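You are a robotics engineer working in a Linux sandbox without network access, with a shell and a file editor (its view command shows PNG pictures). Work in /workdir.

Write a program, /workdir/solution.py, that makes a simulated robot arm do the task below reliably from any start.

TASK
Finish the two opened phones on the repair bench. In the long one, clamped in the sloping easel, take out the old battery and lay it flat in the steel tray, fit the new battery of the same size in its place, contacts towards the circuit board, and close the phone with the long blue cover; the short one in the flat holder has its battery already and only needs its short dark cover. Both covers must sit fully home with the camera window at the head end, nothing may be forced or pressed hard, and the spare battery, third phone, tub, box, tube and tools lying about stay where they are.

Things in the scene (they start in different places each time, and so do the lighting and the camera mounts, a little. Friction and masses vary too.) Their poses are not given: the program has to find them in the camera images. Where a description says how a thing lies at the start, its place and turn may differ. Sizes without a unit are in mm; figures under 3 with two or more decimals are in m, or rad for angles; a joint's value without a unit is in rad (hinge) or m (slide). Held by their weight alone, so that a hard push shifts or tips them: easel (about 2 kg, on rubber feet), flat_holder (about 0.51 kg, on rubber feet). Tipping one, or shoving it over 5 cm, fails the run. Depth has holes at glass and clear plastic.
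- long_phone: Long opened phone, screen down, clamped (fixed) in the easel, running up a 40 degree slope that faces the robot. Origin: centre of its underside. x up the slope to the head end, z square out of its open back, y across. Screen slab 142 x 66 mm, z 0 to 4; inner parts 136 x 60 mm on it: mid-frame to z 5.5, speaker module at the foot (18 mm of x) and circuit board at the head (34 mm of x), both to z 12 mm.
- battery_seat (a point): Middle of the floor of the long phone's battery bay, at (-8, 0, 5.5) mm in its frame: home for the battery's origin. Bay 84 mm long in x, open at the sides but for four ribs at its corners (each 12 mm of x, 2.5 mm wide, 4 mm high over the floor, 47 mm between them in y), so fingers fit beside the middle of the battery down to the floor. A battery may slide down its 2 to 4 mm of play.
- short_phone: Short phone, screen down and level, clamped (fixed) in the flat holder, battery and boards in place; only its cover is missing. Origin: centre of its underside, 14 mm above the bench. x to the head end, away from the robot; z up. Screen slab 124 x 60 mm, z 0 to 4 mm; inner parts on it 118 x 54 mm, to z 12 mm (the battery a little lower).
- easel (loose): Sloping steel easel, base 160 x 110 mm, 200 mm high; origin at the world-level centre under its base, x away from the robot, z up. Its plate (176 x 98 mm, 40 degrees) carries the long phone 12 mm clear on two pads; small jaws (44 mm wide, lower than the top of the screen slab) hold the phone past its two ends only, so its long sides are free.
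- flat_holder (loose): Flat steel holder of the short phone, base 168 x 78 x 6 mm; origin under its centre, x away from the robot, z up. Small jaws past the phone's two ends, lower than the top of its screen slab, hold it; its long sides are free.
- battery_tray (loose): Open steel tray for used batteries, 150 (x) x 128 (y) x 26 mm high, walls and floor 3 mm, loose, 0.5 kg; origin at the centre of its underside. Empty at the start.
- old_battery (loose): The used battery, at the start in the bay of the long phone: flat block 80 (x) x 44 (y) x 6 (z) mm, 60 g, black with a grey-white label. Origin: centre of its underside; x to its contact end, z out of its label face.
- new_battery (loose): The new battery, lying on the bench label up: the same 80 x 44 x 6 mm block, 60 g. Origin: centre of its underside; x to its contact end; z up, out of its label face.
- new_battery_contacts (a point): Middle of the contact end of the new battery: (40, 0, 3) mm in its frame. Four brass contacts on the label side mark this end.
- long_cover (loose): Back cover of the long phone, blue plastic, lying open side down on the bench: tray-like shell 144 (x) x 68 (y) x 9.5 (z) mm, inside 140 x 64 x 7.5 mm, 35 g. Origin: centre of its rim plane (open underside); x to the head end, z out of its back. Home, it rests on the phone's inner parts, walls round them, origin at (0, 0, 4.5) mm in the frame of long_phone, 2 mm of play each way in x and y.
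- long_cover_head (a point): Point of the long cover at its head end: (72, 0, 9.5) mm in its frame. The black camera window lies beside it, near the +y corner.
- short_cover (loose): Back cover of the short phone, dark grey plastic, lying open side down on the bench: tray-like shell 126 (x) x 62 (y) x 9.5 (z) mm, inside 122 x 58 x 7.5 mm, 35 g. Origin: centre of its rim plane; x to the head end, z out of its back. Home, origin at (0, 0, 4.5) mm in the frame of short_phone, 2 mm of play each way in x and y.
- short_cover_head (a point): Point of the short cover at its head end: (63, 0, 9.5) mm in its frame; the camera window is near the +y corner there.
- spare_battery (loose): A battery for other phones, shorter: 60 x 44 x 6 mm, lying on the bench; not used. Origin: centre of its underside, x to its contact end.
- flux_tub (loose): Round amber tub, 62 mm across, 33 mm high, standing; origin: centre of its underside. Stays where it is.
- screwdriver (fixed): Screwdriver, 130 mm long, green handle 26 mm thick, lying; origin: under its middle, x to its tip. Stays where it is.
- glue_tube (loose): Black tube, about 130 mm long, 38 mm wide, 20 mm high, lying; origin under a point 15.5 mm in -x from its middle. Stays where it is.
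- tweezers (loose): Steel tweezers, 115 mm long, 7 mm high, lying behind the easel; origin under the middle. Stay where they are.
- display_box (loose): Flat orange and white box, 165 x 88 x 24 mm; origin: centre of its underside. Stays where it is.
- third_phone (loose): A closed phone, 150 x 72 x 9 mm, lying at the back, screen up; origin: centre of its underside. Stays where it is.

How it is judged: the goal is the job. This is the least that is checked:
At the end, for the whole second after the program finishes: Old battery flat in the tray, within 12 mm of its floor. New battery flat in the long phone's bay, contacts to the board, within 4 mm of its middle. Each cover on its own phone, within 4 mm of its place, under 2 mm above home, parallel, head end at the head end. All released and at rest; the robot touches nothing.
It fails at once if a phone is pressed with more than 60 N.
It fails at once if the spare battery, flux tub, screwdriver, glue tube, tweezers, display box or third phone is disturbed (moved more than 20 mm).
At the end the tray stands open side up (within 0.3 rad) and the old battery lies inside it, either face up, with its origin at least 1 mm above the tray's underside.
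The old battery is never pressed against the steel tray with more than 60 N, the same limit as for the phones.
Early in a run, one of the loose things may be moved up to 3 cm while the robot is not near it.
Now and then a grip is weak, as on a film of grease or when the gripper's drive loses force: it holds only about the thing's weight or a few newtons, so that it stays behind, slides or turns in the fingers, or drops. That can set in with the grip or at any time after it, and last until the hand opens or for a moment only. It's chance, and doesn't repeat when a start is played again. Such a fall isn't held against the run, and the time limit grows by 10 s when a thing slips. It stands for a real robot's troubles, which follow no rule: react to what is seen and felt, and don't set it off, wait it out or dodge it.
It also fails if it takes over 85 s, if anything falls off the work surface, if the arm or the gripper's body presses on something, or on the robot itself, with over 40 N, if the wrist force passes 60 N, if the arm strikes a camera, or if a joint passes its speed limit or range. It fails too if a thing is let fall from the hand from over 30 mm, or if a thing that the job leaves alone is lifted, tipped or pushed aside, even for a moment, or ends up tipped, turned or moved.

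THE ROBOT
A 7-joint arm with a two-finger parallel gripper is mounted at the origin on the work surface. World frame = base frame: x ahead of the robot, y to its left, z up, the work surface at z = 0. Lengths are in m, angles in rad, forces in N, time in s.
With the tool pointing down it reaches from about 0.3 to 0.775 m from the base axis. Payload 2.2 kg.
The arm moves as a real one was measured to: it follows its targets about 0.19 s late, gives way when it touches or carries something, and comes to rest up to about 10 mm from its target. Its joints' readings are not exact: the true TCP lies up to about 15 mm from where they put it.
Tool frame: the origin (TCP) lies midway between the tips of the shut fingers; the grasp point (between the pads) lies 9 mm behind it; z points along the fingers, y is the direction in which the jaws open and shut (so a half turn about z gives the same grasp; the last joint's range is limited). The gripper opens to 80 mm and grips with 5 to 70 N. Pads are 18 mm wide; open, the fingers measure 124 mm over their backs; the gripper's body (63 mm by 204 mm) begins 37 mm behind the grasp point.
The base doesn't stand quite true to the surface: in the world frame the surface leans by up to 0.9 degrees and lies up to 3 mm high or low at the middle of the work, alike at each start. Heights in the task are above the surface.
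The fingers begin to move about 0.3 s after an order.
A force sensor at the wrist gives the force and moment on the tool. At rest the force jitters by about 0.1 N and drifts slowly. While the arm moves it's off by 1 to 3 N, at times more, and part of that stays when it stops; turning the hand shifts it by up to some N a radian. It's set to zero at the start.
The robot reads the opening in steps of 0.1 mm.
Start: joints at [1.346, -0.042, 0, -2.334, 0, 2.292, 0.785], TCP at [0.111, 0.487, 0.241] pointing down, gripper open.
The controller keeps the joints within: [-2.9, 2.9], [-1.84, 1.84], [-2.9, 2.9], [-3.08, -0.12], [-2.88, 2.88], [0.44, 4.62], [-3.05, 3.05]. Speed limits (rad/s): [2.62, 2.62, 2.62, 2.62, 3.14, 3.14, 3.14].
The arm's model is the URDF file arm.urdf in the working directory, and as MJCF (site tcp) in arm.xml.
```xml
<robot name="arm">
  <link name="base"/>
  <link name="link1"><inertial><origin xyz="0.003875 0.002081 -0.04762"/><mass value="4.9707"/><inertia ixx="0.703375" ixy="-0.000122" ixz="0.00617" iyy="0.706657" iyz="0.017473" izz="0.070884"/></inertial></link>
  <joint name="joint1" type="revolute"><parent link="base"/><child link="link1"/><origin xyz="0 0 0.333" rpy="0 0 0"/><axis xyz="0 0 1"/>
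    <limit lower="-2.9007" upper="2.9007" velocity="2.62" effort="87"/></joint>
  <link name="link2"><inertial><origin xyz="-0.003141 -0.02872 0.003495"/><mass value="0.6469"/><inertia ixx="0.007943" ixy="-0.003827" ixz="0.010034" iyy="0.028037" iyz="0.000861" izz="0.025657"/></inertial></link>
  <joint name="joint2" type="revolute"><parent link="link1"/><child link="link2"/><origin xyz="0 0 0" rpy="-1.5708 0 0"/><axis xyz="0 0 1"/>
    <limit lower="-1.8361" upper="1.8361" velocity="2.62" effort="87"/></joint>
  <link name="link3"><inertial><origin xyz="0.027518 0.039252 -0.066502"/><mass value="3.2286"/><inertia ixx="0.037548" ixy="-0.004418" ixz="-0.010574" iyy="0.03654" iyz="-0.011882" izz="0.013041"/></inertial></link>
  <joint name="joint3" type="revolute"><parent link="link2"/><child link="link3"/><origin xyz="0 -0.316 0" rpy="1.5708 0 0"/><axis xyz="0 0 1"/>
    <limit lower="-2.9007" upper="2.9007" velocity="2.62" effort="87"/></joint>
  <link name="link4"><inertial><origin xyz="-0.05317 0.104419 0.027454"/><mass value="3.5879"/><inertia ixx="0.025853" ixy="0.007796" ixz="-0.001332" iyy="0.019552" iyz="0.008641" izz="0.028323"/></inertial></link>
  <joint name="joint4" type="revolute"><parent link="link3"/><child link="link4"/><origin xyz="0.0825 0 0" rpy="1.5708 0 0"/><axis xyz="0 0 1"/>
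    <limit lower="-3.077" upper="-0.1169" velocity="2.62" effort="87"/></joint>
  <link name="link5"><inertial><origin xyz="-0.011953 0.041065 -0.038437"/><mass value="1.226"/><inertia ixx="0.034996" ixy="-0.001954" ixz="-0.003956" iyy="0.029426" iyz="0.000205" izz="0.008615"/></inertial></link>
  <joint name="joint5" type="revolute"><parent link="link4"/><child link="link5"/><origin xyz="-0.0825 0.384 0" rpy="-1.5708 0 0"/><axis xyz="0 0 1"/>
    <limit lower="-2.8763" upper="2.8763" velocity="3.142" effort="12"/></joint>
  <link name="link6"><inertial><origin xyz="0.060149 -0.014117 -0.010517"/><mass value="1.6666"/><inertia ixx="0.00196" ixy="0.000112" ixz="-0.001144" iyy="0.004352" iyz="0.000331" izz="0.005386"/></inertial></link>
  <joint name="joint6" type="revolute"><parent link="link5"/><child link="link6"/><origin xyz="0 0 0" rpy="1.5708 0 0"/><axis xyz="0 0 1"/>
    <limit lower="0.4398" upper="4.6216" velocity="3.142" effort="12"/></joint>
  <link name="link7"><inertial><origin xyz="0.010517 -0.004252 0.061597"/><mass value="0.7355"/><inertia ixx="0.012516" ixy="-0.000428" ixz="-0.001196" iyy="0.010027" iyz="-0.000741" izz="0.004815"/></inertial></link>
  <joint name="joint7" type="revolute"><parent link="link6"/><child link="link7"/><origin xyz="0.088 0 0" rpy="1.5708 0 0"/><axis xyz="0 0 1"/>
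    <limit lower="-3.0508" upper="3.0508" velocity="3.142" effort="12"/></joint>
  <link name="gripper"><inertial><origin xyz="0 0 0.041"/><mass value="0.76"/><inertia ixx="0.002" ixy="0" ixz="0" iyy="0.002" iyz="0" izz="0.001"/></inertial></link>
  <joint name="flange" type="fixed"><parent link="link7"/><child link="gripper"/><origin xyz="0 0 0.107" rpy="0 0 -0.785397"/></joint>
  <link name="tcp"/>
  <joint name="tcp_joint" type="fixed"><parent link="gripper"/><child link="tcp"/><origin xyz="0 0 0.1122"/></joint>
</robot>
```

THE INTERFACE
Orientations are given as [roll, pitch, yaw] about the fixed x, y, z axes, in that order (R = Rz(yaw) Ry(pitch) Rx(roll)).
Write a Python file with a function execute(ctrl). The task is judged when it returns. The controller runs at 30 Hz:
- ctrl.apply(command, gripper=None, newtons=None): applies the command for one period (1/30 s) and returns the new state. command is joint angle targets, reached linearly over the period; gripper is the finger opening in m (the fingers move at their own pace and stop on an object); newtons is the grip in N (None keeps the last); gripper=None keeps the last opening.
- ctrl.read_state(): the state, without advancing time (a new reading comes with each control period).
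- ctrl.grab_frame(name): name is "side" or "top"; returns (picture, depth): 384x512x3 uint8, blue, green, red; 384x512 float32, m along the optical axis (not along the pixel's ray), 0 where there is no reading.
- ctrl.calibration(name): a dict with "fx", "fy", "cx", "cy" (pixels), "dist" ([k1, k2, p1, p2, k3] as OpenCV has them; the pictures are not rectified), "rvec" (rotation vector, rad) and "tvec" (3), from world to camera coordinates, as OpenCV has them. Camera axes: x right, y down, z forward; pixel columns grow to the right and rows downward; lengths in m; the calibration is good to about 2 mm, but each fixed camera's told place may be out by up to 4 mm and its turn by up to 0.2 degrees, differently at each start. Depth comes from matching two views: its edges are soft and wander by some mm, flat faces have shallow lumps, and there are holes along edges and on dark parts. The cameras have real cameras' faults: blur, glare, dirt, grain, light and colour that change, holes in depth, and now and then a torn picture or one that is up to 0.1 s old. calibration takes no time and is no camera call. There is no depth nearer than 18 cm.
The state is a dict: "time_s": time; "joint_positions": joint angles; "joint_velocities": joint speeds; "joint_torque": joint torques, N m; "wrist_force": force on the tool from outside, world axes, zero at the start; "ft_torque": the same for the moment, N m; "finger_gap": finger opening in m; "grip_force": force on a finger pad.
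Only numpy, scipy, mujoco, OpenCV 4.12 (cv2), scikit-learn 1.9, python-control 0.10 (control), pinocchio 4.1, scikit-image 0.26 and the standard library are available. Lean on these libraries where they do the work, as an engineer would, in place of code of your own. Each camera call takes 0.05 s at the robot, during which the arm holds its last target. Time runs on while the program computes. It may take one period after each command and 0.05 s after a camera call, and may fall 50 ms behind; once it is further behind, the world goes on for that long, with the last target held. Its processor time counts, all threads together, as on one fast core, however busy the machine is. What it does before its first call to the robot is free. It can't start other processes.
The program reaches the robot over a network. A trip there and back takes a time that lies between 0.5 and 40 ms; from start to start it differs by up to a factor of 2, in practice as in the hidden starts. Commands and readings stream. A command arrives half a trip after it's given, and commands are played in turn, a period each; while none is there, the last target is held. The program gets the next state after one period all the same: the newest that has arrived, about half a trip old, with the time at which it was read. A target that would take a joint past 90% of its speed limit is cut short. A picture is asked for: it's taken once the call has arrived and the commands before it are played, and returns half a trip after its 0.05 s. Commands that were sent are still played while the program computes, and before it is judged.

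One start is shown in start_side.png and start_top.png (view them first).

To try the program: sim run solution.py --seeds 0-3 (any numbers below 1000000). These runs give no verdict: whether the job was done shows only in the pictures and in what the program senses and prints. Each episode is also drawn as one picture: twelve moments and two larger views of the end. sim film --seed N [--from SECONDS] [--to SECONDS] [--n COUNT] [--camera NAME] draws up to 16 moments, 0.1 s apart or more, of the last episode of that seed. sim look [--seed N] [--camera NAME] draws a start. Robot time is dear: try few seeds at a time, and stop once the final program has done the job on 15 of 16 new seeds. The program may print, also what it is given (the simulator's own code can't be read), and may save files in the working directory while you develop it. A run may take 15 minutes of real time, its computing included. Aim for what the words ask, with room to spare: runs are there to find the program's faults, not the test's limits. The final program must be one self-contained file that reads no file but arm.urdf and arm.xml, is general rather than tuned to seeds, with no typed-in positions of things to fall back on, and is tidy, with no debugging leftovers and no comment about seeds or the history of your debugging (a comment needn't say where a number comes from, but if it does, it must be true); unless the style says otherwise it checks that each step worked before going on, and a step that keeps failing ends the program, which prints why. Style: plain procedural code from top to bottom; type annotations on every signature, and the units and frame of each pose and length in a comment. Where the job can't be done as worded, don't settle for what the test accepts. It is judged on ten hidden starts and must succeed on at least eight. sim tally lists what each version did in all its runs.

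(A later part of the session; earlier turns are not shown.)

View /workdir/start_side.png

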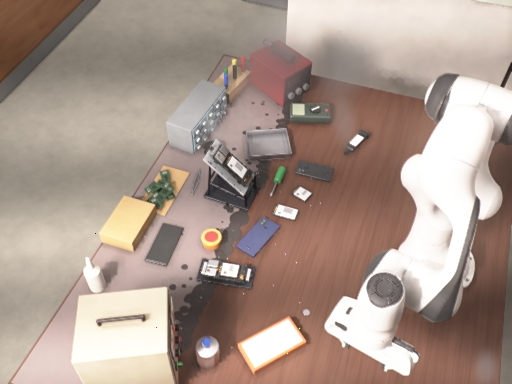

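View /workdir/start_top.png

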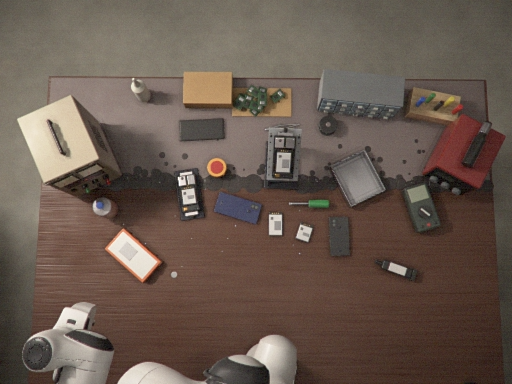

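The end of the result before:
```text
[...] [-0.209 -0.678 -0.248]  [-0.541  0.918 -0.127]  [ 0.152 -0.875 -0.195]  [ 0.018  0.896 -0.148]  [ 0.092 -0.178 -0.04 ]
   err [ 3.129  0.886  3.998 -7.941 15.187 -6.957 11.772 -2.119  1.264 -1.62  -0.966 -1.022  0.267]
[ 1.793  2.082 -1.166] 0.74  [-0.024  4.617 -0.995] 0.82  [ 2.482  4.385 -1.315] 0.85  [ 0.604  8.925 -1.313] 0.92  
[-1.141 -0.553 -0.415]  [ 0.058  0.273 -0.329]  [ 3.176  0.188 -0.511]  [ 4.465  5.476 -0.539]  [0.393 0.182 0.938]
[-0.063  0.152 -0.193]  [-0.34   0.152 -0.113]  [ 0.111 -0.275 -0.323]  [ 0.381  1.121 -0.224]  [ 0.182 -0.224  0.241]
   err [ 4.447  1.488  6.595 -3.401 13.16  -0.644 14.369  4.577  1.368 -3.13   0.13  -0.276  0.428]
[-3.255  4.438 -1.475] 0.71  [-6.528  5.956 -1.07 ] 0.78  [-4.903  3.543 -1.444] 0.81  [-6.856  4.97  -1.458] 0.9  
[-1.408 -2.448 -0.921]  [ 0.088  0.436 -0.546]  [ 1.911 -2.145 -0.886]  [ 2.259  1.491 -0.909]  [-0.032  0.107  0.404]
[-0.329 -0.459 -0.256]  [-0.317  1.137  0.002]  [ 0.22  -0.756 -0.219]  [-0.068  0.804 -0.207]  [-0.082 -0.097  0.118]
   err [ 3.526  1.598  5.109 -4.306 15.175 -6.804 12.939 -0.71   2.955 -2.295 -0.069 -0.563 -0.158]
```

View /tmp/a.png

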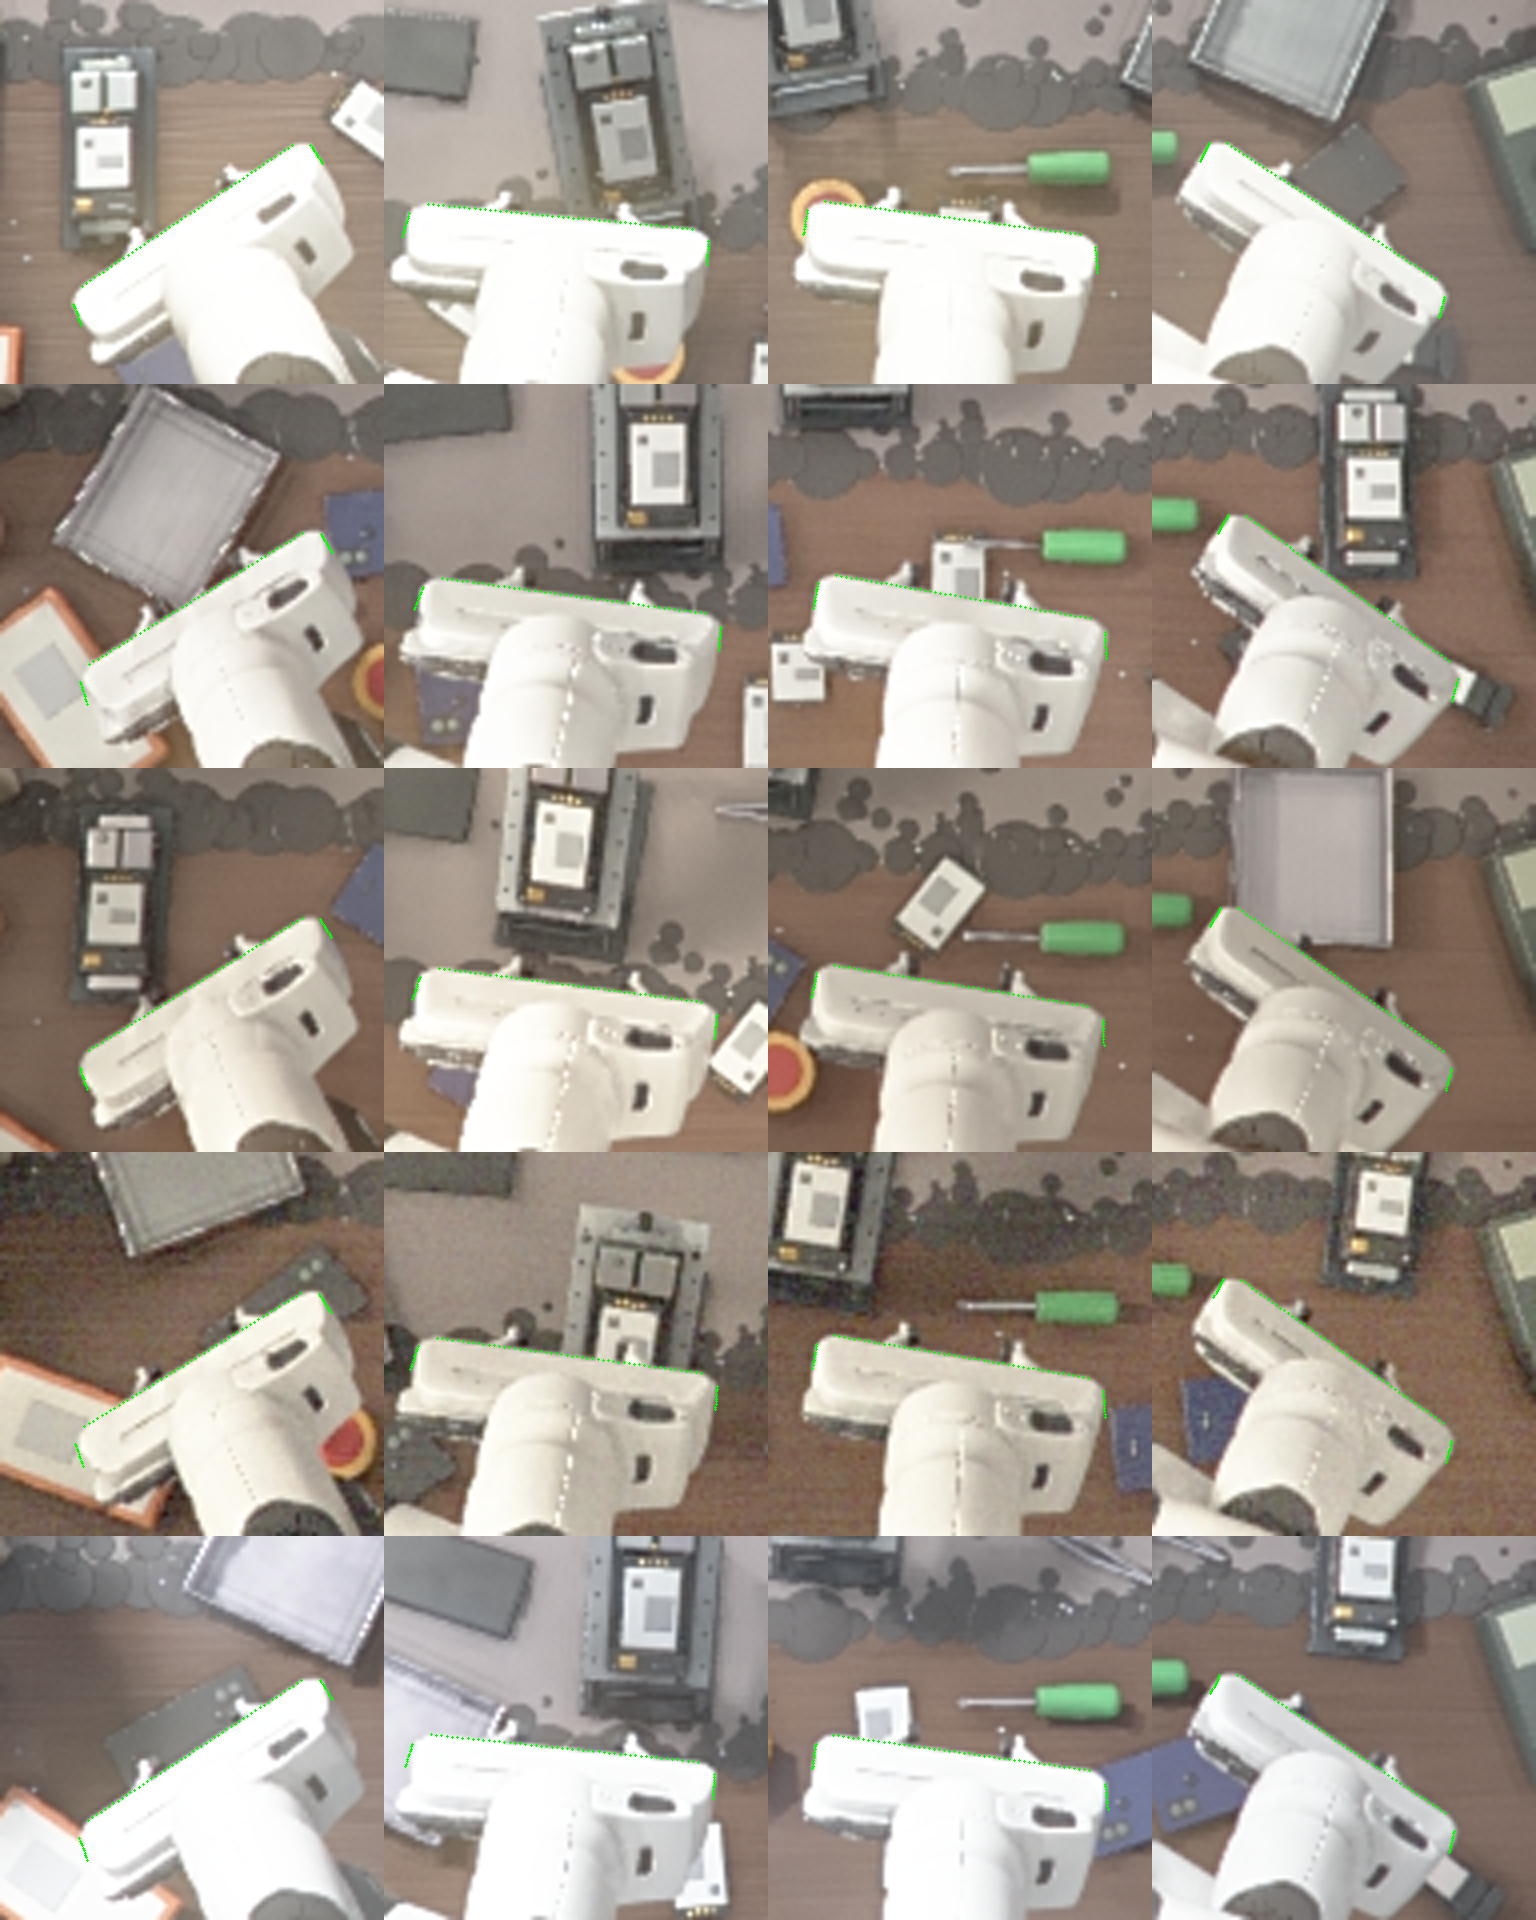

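```bash
cd /workdir; cat > dev/t8.py <<'E'
from t6 import *
from scipy.optimize import least_squares
e=S.edge
ED=np.vstack([e((18.5,-92,47.5),(18.5,92,47.5),1)]+[e((15,100.7,54),(15,100.7,90),1),e((15,-100.7,90),(15,-100.7,54),1)]*2)
D=[]
for arm,shots,touch,log in load():
    ms=[]
    for q,g,vs in shots:
        if g<.01: continue
        T=S.kinematics(arm,q)[0]; T2,I,f=S.fit_edges(vs[:1],ED,T,np.array([.008,.008,1e-5,1e-5,1e-5,.02])); N=np.diag([.0005]*3+[.002]*3)**2; I=I@np.linalg.inv(np.eye(6)+N@I)
        w,v=np.linalg.eigh((I+I.T)/2); ms.append((q,T2,(v*np.sqrt(w.clip(0))).T))
    D.append((arm,ms,touch))
def res(x):
    r=[x[:7]/.012]
    for k,(arm,ms,touch) in enumerate(D):
        b=x[7+6*k:13+6*k]; arm.error=np.r_[x[:7],b]; r.append(b/[.004,.004,.002,.002,.002,.002])
        r+=[W@S.twist_between(S.kinematics(arm,q)[0],T) for q,T,W in ms]; r.append([S.kinematics(arm,q)[0][2,3]/.0005 for q in touch])
    return np.concatenate(r)
r=least_squares(res,np.zeros(7+6*len(D)),x_scale=.001); print(r.x[:7]*1e3,np.sqrt(np.diag(np.linalg.inv(r.jac.T@r.jac)))[:7]*1e3,'\n',r.x[7:].reshape(-1,6)*1e3,r.cost)
E
(cd dev; python t8.py)
python - <<'E'
s=open('src/b_shapes.py').read()
a=s.index('SCREWDRIVER = Shape(')
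s=s[:a]+'''BATTERY_BACK = Shape(
    "battery lying label down", (80, 44, 6), [(-40, 40, -22, 22, -1, 1, 1)], (0.5, 0.35, 0.15), HALF_ROUND,
    outline(-40, 40, -22, 22, 6, 0, 6))
THIRD_PHONE = Shape(
    "third phone", (150, 72, 9), [(-75, 75, -36, 36, -1, 0, 1)], (0.7, 0, 0.3), HALF_ROUND, NO_EDGES)
LONG_COVER = Shape(
    "long cover", (144, 68, 9.5), [(-72, 72, -34, 34, 0, 1, 1)], (0, 0.75, 0.25), HALF_ROUND,
    outline(-72, 72, -34, 34, 9.5, 0, 9.5), blue=0.4)
SHORT_COVER = Shape(
    "short cover", (126, 62, 9.5), [(-63, 63, -31, 31, -1, 1, 1)], (0.15, 0.55, 0.3), HALF_ROUND,
    outline(-63, 63, -31, 31, 9.5, 0, 9.5))

# The front edge and the ends of the gripper's white body, as the top camera sees the leaning hand
# (hand frame). The short ends are counted twice.
HAND_EDGES = np.vstack([edge((18.5, -92, 47.5), (18.5, 92, 47.5), 1)] + 2 * [
    edge((15, 100.7, 54), (15, 100.7, 90), 1), edge((15, -100.7, 90), (15, -100.7, 54), 1)])


@dataclass(frozen=True, eq=False)
class Part:
    """A thing to be moved, and how it goes home."""
    name: str
    shape: Shape
    stand: Shape         # what it goes to
    home: Array          # its pose there, in the stand's frame
    opening: float       # of the fingers round it (m)
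    off_centre: float    # how far along its length it may be held and still be fitted (m)
    corner: tuple = ()   # x, y (m, its own frame) of the corner that goes in first
    dip: float = 0.0     # height of that corner above home while it feels for the walls (m)
    tilt: tuple = ()     # turn about x and y (rad) that makes that corner the lowest
    play: tuple = ()     # each way at home, in x and y (m)


OLD_BATTERY = Part("old battery", BATTERY, TRAY, shift(z=0.003), 0.056, 0.035)
NEW_BATTERY = Part("new battery", BATTERY, EASEL, BATTERY_SEAT, 0.058, 0.014,
                   (-0.040, -0.022), 0.0017, (0.08, -0.082), (0.002, 0.0015))
BLUE_COVER = Part("long cover", LONG_COVER, EASEL, LONG_PHONE @ COVER_SEAT, 0.08, 0.028,
                  (0.070, 0.032), 0.0043, (-0.075, 0.036), (0.002, 0.002))
DARK_COVER = Part("short cover", SHORT_COVER, HOLDER, SHORT_PHONE @ COVER_SEAT, 0.078, 0.028,
                  (0.061, 0.029), 0.0043, (-0.083, 0.042), (0.002, 0.002))
PARTS = (OLD_BATTERY, NEW_BATTERY, BLUE_COVER, DARK_COVER)


'''
s=s.replace("    edges: Array     # edge samples for the fine fit; may be empty\n","    edges: Array     # edge samples for the fine fit; may be empty\n    blue: float = 0.0   # how much it counts that the place is blue in itself\n")
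s=s.replace("(x, x + 10, -49, 49, 0, 0, 140 + 0.84 * (x + 5)) for x in range(-65, 70, 10)]","(x - 8, x + 8, -49, 49, 0, 0, 140 + 0.84 * x) for x in range(-56, 70, 8)]")
open('src/b_shapes.py','w').write(s)
s=open('src/c_vision.py').read()
s=s.replace('''def height_map(top: View) -> Array:
    """Height (m) of the highest point the top camera sees over each map cell; NaN where it sees none."""
    points = cloud(top)
''','''def height_map(top: View, hidden: Array) -> Array:
    """Height (m) of the highest point over each map cell, leaving out the hidden pixels; NaN where none is seen."""
    points = cloud(top)[~hidden.ravel()]
''')
s=s.replace('''        start = start + spin @ (np''','''        if shape.blue:
            inside = cells[..., 1] / cells[..., 1].sum()
            score += shape.blue * (cv2.matchTemplate(turned[..., 1], inside, cv2.TM_CCORR).clip(0, 0.6) - 0.6)
        start = start + spin @ (np''')
s=s.replace("np.nan_to_num(heights[window])","heights[window]")
s+='''def window_contrast(views: list[View], shape: Shape, pose: Array) -> float:
    """How much the pictures vary where a cover at pose has its camera window, beside the opposite corner."""
    length, width, height = shape.size
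    window = box_points((length / 2 - 34, length / 2 - 7), (width / 2 - 22, width / 2 - 8), (height, height), 2)
    spots = transform(pose, np.array([window, window * [-1, -1, 1]]))
    spread = np.full(2, 0.5)
    for view in views:
        pixels, depths = project(view.camera, spots)
        if in_sight(view, pixels, depths).mean() > 0.9:
            spread += sample(view.image, pixels).mean(2).std(1)
    return float(spread[0] / spread[1])


def find_screwdriver(top: View) -> Array:
    """Pose of the screwdriver's green handle, x towards the tip; Failure if there is none."""
    colour = sample(cv2.blur(top.image, (2, 2)), project(top.camera, np.dstack([MAP_XY, np.full(MAP_SHAPE, 0.02)]))[0])
    green = np.where(WITHIN_REACH, colour[..., 1] - np.maximum(colour[..., 0], colour[..., 2]), 0)
    _, labels = cv2.connectedComponents((green > 0.45 * green.max()).astype(np.uint8))
    handle = MAP_XY[labels == labels.flat[cv2.blur(green, (5, 5)).argmax()]]
    axis = np.linalg.svd(handle - handle.mean(0), full_matrices=False)[2][0]
    ends = [shift(*handle.mean(0)) @ turn(z=np.arctan2(*(sign * axis)[::-1])) for sign in (1, -1)]
    strips = np.array([box_points((40, 70), (y, y), (14, 14), 3) for y in range(-9, 10, 3)])
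    across = [sample(top.image, project(top.camera, transform(end, strips))[0]).mean((1, 2)) for end in ends]
    return ends[int(np.argmax([np.ptp(profile) for profile in across]))]


'''
s=s.replace('"""Pose of the screwdriver\'s green handle, x towards the tip; Failure if there is none."""','"""Pose of the middle of the screwdriver\'s green handle, x towards the tip."""')
s=s.replace("REACH = (0.25, 0.80)              # things are looked for this far from the base axis (m)\n","MAP_RADIUS = np.linalg.norm(MAP_XY, axis=2)   # from the base axis (m)\nWITHIN_REACH = (MAP_RADIUS > 0.27) & (MAP_RADIUS < 0.79) & (MAP_XY[..., 0] > 0.2)\n")
open('src/c_vision.py','w').write(s)
E
cat > src/e_scene.py <<'E'
# -------------------------------------------------------------------------------- keeping track of it

ON_BENCH = np.array([0.004, 0.004, HELD, HELD, HELD, 0.04])   # how far off a template's pose may be
NO_OBSTACLE = -1.0


@dataclass
class Scene:
    cameras: list        # top, side
    views: list          # the newest, top and side
    heights: Array       # per map cell, from depth (m)
    things: dict = field(default_factory=dict)   # name: (shape, pose); a part in the hand is left out
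    screwdriver: Array = field(default_factory=lambda: np.eye(4))   # pose of its handle


def arm_mask(arm: Arm, joints: Array, camera: Camera) -> Array:
    """Pixels that the arm may cover at these joint readings."""
    hand = kinematics(arm, joints)[0]
    links = transform(arm.world, np.vstack([np.zeros(3), arm.data.xpos[[1, 3, 4, 5, 7]]]))
    palm, left, right, front, back = transform(
        hand, np.array([[0, 0, 0.09], [0, 0.08, 0.08], [0, -0.08, 0.08], [0.05, 0, 0], [-0.05, 0, 0]]))
    rods = [(start, end, 0.11) for start, end in zip(links[:-1], links[1:])]
    mask = np.zeros(PICTURE, np.uint8)
    for start, end, radius in rods + [(links[-1], palm, 0.07), (left, right, 0.06), (front, back, 0.055)]:
        pixels, depths = project(camera, np.array([start, end]))
        cv2.line(mask, *pixels.astype(int).tolist(), 1, int(2 * radius * camera.matrix[0, 0] / depths.min()))
    return mask > 0


def footprint(pose: Array, x: tuple, y: tuple) -> Array:
    """Map cells under a rectangle, given by its ranges (mm) in the frame of pose."""
    corners = transform(pose, np.array([[x[i], y[j], 0] for i, j in ((0, 0), (1, 0), (1, 1), (0, 1))]) * MM)
    cells = np.rint((corners[:, :2] - MAP_ORIGIN) / CELL).astype(np.int32)
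    return cv2.fillConvexPoly(np.zeros(MAP_SHAPE, np.uint8), np.ascontiguousarray(cells[:, ::-1]), 1) > 0


def covered_by(shape: Shape, pose: Array, margin: float) -> Array:
    """Map cells under a thing or within margin (mm) of it."""
    length, width = shape.size[0] / 2 + margin, shape.size[1] / 2 + margin
    return footprint(pose, (-length, length), (-width, width))


def unclaimed(scene: Scene, name: str) -> Array:
    """Map cells within reach on which no known thing but the named one lies."""
    cells = WITHIN_REACH.copy()
    for other, (shape, pose) in scene.things.items():
        if other != name:
            cells &= ~covered_by(shape, pose, 10)
    return cells


def around(pose: Array, radius: float) -> Array:
    """Map cells within radius (m) of a pose."""
    return np.linalg.norm(MAP_XY - pose[:2, 3], axis=2) < radius


def grown(heights: Array, margin: float) -> Array:
    """A height map with everything widened by margin (m)."""
    size = 2 * round(margin / CELL) + 1
    return cv2.dilate(heights, cv2.getStructuringElement(cv2.MORPH_ELLIPSE, (size, size)))


def obstacles(scene: Scene, ignore: str = "") -> Array:
    """Height (m) of whatever stands on each map cell, but for the named thing.

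    Known things are drawn from their sizes; depth adds the rest, though it cannot tell low things from the bench.
    """
    depth = np.where(scene.heights > 0.013, scene.heights + 0.003, NO_OBSTACLE).astype(np.float32)
    known = np.full(MAP_SHAPE, NO_OBSTACLE, np.float32)
    for name, (shape, pose) in scene.things.items():
        depth[covered_by(shape, pose, 14 if shape is EASEL else 4)] = NO_OBSTACLE
        if shape is EASEL:
            slope = 0.152 + np.tan(SLOPE) * ((MAP_XY - pose[:2, 3]) @ pose[:2, 0])
            known = np.where(footprint(pose, (-76, 88), (-55, 55)), np.minimum(slope, 0.203), known)
        elif name != ignore and pose[2, 3] < 0.002:
            top = 0.028 if shape in (TRAY, HOLDER) else shape.size[2] * MM
            known = np.where(covered_by(shape, pose, 0), np.maximum(known, top), known)
    for x, y, top in (((-35, 35), (-13, 13), 0.026), ((35, 100), (-3, 3), 0.017)):
        known = np.where(footprint(scene.screwdriver, x, y), np.maximum(known, top), known)
    return np.maximum(grown(depth, 0.003), known).astype(np.float32)


def headroom(heights: Array, points: Array) -> float:
    """Least height (m) of bench points over the obstacles of a height map."""
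    cells = np.clip(np.rint((points[..., :2] - MAP_ORIGIN) / CELL).astype(int), 0, np.array(MAP_SHAPE) - 1)
    return float((points[..., 2] - heights[cells[..., 0], cells[..., 1]]).min())


def search(scene: Scene, shape: Shape, allowed: Array) -> Array | None:
    """Pose of a thing lying on the bench among the allowed map cells, or None if it is not seen there."""
    views = scene.views[:1] if shape in (EASEL, HOLDER) else scene.views
    allowed = allowed.copy()
    for _ in range(3):
        if not allowed.any():
            break
        pose, score = match(views, scene.heights, shape, allowed)
        if score < 0.35 or (shape is BATTERY and score < 0.7):
            break
        if not len(shape.edges):
            return pose
        allowed &= ~around(pose, 0.04)
        pose, _, found = fit_edges(views, shape.edges, pose, ON_BENCH * (1.6 if shape is EASEL else 1))
        if shape in (LONG_COVER, SHORT_COVER):
            contrast = window_contrast(views, shape, pose)
            pose = pose if contrast > 1 else pose @ turn(z=np.pi)
            found *= max(contrast, 1 / contrast) > 1.3
        if found > (0.4 if shape is TRAY else 0.55):
            return pose
    return None


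def first_survey(arm: Arm, cameras: list[Camera]) -> Scene:
    """Level the cameras and find everything that matters."""
    views = [take_view(arm.ctrl, camera, 4) for camera in cameras]
    arm.world = level_cameras(views)
    heights = height_map(views[0], arm_mask(arm, arm.state["joint_positions"], cameras[0]))
    scene = Scene(cameras, views[:1], np.nan_to_num(heights), screwdriver=find_screwdriver(views[0]))

    def add(name: str, shape: Shape, where: Array | bool = True) -> Array:
        pose = search(scene, shape, unclaimed(scene, name) & where)
        if pose is None:
            raise Failure(f"the {name} was not found")
        scene.things[name] = (shape, pose)
        return pose

    seat = add(EASEL.name, EASEL) @ BATTERY_SEAT
    scene.things[OLD_BATTERY.name] = (BATTERY, fit_edges(views[:1], BATTERY.edges, seat, ON_BENCH / 2)[0])
    add(HOLDER.name, HOLDER)
    add(TRAY.name, TRAY)
    add(NEW_BATTERY.name, BATTERY)
    add(BLUE_COVER.name, LONG_COVER)
    marks = (HOLDER.name, OLD_BATTERY.name, NEW_BATTERY.name, BLUE_COVER.name)
    align_side_camera(views[1], [scene.things[name] for name in marks])
    scene.views = views
    add(THIRD_PHONE.name, THIRD_PHONE, MAP_XY[..., 0] > 0.62)
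    add(DARK_COVER.name, SHORT_COVER)
    add(SPARE.name, SPARE)
    return scene


def look(arm: Arm, scene: Scene) -> None:
    """With the hand leaning, take new pictures, learn from where the hand is in them, and renew the heights."""
    scene.views = [take_view(arm.ctrl, camera, 3) for camera in scene.cameras]
    arm.state = arm.ctrl.read_state()
    hand = hand_pose(arm)
    seen, information, found = fit_edges(scene.views[:1], HAND_EDGES, hand, np.array([0.007, 0.007, HELD, HELD, HELD, 0.015]))
    if found > 0.5:
        unmodelled = np.diag([0.0007] * 3 + [0.003] * 3) ** 2
        learn(arm, twist_between(hand, seen), information @ np.linalg.inv(np.eye(6) + unmodelled @ information))
    heights = height_map(scene.views[0], arm_mask(arm, arm.state["joint_positions"], scene.cameras[0]))
    scene.heights = np.where(np.isnan(heights), scene.heights, heights)


def refind(scene: Scene, name: str) -> bool:
    """Renew the pose of a thing on the bench, which may have been moved a little; False if it is not seen."""
    shape, last = scene.things[name]
    views = scene.views[:1] if shape in (EASEL, HOLDER) else scene.views
    pose, _, found = fit_edges(views, shape.edges, last, ON_BENCH / 2)
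    if found < 0.7 or np.linalg.norm(pose[:3, 3] - last[:3, 3]) > 0.002:
        pose = search(scene, shape, around(last, 0.05) & unclaimed(scene, name))
    if pose is not None:
        scene.things[name] = (shape, pose)
    return pose is not None


def home_of(scene: Scene, part: Part) -> Array:
    """Where a part belongs."""
    return scene.things[part.stand.name][1] @ part.home


E
cat > dev/t9.py <<'E'
from off import *
import mujoco
M=mujoco.MjModel.from_xml_path('/workdir/arm.xml')
def start(d):
    c=Fake(d); c.read_state=lambda:d['s']; arm=S.open_arm(c,M); return arm,S.first_survey(arm,[S.open_camera(c,n) for n in('top','side')])
if __name__=='__main__':
  pics=[]; m0=S.match; w0=S.window_contrast; f0=S.fit_edges; msg=[]
  def m(v,h,sh,al): r=m0(v,h,sh,al); msg.append(f'| {sh.name[:5]} {r[1]:.2f}'); return r
  def w(*a): r=w0(*a); msg.append(f'w{max(r,1/r):.1f}'); return r
  def f(*a): r=f0(*a); msg.append(f'f{r[2]:.2f}'); return r
  S.match=m;S.window_contrast=w;S.fit_edges=f
  for k,d in enumerate(recs()):
    t0=time.process_time(); msg.clear()
    try: arm,sc=start(d)
    except S.Failure as e: print(k,e,*msg); pics.append(pics[-1]*0); continue
    print(k,*msg,round(time.process_time()-t0,2))
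    I=cv2.resize(sc.views[0].image.clip(0,255).astype(np.uint8),None,fx=2,fy=2)
    for sh,T in list(sc.things.values())+[(S.Shape('',(200,10,14),0,0,0,0),sc.screwdriver)]:
        a,b,h=np.array(sh.size)/[2e3,2e3,1e3]; pts=S.project(sc.views[0].camera,S.transform(T,np.array([[0,0,h],[a,0,h],[a,b,h],[-a,b,h],[-a,-b,h],[a,-b,h],[a,0,h]])))[0]
        cv2.polylines(I,[np.rint((pts if sh.name else pts[:2])*2+.5).astype(np.int32)],False,(0,255,0) if sh.name else (0,0,255),1)
    pics.append(cv2.resize(I[200:600,200:840],None,fx=.75,fy=.75,interpolation=cv2.INTER_AREA))
  cv2.imwrite('/tmp/a.png',np.vstack([np.hstack(pics[i:i+4]) for i in range(0,24,4)]))
E
cd dev; OMP_NUM_THREADS=1 OPENBLAS_NUM_THREADS=1 python t9.py
```

View /tmp/a.png

```text
[ 1.108  4.373 13.729 -5.115 26.409 -8.633  7.503] [6.611 1.55  6.121 1.068 5.363 5.57  4.607] 
 [[-1.649  8.332 -0.472  2.    -0.428  0.163]
 [ 1.323 -1.797 -0.542 -1.349 -0.31   1.324]
 [-2.658 -0.844 -0.678 -0.463 -0.477 -2.19 ]
 [ 6.288  1.268 -0.696 -0.52  -0.299  1.088]
 [ 0.116  1.757 -0.751  0.304 -0.182 -1.442]] 25.537572884020463
0 | easel 0.87 f0.64 f0.95 | flat  0.91 f0.99 | tray 0.59 f0.78 | batte 0.93 f1.00 | long  0.86 f1.00 w8.7 f0.93 f0.93 | third 0.79 | short 0.70 f0.94 w8.2 | spare 0.95 1.36
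1 | easel 0.89 f0.95 f1.00 | flat  0.91 f0.94 | tray 0.60 f0.99 | batte 0.94 f1.00 | long  0.86 f1.00 w11.8 f0.92 f0.93 | third 0.57 | short 0.62 f0.99 w14.1 | spare 0.95 1.37
2 | easel 0.87 f0.92 f0.97 | flat  0.86 f0.95 | tray 0.62 f0.97 | batte 0.95 f1.00 | long  0.90 f1.00 w5.2 f0.87 f0.87 | third 0.61 | short 0.67 f0.91 w11.4 | spare 0.95 1.26
3 | easel 0.87 f0.89 f1.00 | flat  0.89 f0.97 | tray 0.62 f0.96 | batte 0.94 f0.87 | long  0.90 f1.00 w14.1 f0.89 f0.89 | third 0.81 | short 0.76 f1.00 w11.6 | spare 0.94 1.33
4 | easel 0.87 f0.83 f0.97 | flat  0.86 f0.90 | tray 0.55 f0.62 | batte 0.93 f0.95 | long  0.88 f1.00 w10.1 f0.80 f0.81 | third 0.82 | short 0.69 f0.90 w3.9 | spare 0.95 1.32
5 | easel 0.89 f0.93 f0.90 | flat  0.91 f0.91 | tray 0.62 f0.59 | batte 0.95 f1.00 | long  0.84 f0.97 w13.7 f0.87 f0.89 | third 0.61 | short 0.80 f0.96 w7.0 | spare 0.95 1.32
6 | easel 0.88 f0.95 f0.98 | flat  0.89 f0.94 | tray 0.62 f0.94 | batte 0.95 f0.88 | long  0.83 f1.00 w4.9 f0.92 f0.91 | third 0.89 | short 0.75 f0.93 w3.6 | spare 0.95 1.36
7 | easel 0.87 f0.95 f0.93 | flat  0.88 f0.93 | tray 0.65 f0.78 | batte 0.94 f1.00 | long  0.88 f1.00 w13.2 f0.96 f0.95 | third 0.78 | short 0.70 f0.98 w8.2 | spare 0.96 1.31
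8 | easel 0.86 f0.83 f0.93 | flat  0.88 f0.96 | tray 0.67 f0.90 | batte 0.96 f1.00 | long  0.91 f1.00 w9.1 f0.86 f0.89 | third 0.66 | short 0.67 f0.99 w14.4 | spare 0.94 1.37
9 | easel 0.88 f0.85 f0.98 | flat  0.83 f0.83 | tray 0.59 f0.96 | batte 0.93 f0.90 | long  0.82 f1.00 w4.4 f0.76 f0.86 | third 0.87 | short 0.66 f0.97 w6.8 | spare 0.94 1.39
10 | easel 0.88 f0.86 f1.00 | flat  0.90 f0.96 | tray 0.64 f0.85 | batte 0.93 f0.97 | long  0.87 f1.00 w7.7 f0.95 f0.94 | third 0.62 | short 0.69 f0.92 w9.2 | spare 0.95 1.37
11 | easel 0.87 f0.88 f1.00 | flat  0.88 f0.90 | tray 0.64 f0.85 | batte 0.93 f0.97 | long  0.76 f1.00 w9.7 f0.95 f0.95 | third 0.84 | short 0.77 f0.85 w8.1 | spare 0.95 1.38
12 | easel 0.86 f0.80 f0.92 | flat  0.85 f0.93 | tray 0.59 f0.84 | batte 0.94 f1.00 | long  0.86 f0.98 w4.5 f0.87 f0.89 | third 0.79 | short 0.72 f0.81 w9.0 | spare 0.94 1.36
13 | easel 0.85 f0.85 f0.95 | flat  0.88 f0.95 | tray 0.67 f0.76 | batte 0.95 f1.00 | long  0.87 f1.00 w8.1 f0.87 f0.92 | third 0.84 | short 0.66 f0.74 w8.5 | spare 0.94 1.33
14 | easel 0.88 f0.91 f0.95 | flat  0.85 f0.91 | tray 0.64 f0.75 | batte 0.88 f0.87 | long  0.81 f0.99 w3.5 f0.78 f0.78 | third 0.85 | short 0.73 f0.95 w6.1 | spare 0.94 1.34
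15 | easel 0.88 f0.87 f0.98 | flat  0.85 f0.93 | tray 0.62 f0.91 | batte 0.91 f0.95 | long  0.87 f1.00 w7.0 f0.86 f0.89 | third 0.77 | short 0.62 f1.00 w10.8 | spare 0.94 1.34
16 | easel 0.87 f0.83 f0.97 | flat  0.81 f0.93 | tray 0.56 f0.63 | batte 0.91 f0.95 | long  0.86 f1.00 w11.4 f0.87 f0.87 | third 0.90 | short 0.69 f0.93 w12.0 | spare 0.94 1.33
17 | easel 0.87 f0.79 f1.00 | flat  0.90 f0.95 | tray 0.59 f0.63 | batte 0.92 f1.00 | long  0.87 f1.00 w3.6 f0.97 f0.96 | third 0.52 | short 0.71 f1.00 w6.6 | spare 0.93 1.36
18 | easel 0.87 f0.81 f0.95 | flat  0.86 f0.92 | tray 0.70 f0.91 | batte 0.95 f1.00 | long  0.83 f1.00 w3.7 f0.89 f0.95 | third 0.87 | short 0.77 f0.87 w6.1 | spare 0.95 1.36
19 | easel 0.87 f0.95 f0.90 | flat  0.88 f0.93 | tray 0.58 f0.69 | batte 0.94 f1.00 | long  0.86 f1.00 w7.9 f0.93 f0.94 | third 0.62 | short 0.78 f0.93 w13.7 | spare 0.94 1.35
20 | easel 0.86 f0.79 f1.00 | flat  0.90 f0.94 | tray 0.53 f0.99 | batte 0.92 f0.97 | long  0.85 f1.00 w2.1 f0.94 f0.94 | third 0.67 | short 0.69 f0.99 w13.4 | spare 0.94 1.39
21 | easel 0.88 f0.89 f0.95 | flat  0.85 f0.92 | tray 0.58 f0.85 | batte 0.86 f1.00 | long  0.78 f1.00 w2.4 f0.96 f0.96 | third 0.66 | short 0.74 f0.84 w10.0 | spare 0.95 1.44
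22 | easel 0.87 f0.94 f1.00 | flat  0.84 f0.98 | tray 0.70 f0.93 | batte 0.97 f1.00 | long  0.76 f0.82 w8.9 f0.94 f0.95 | third 0.80 | short 0.70 f0.78 w12.7 | spare 0.94 1.37
23 the third phone was not found | easel 0.87 f0.91 f0.97 | flat  0.88 f0.95 | tray 0.58 f0.63 | batte 0.93 f1.00 | long  0.88 f1.00 w5.9 f0.67 f0.80 | third 0.30
```

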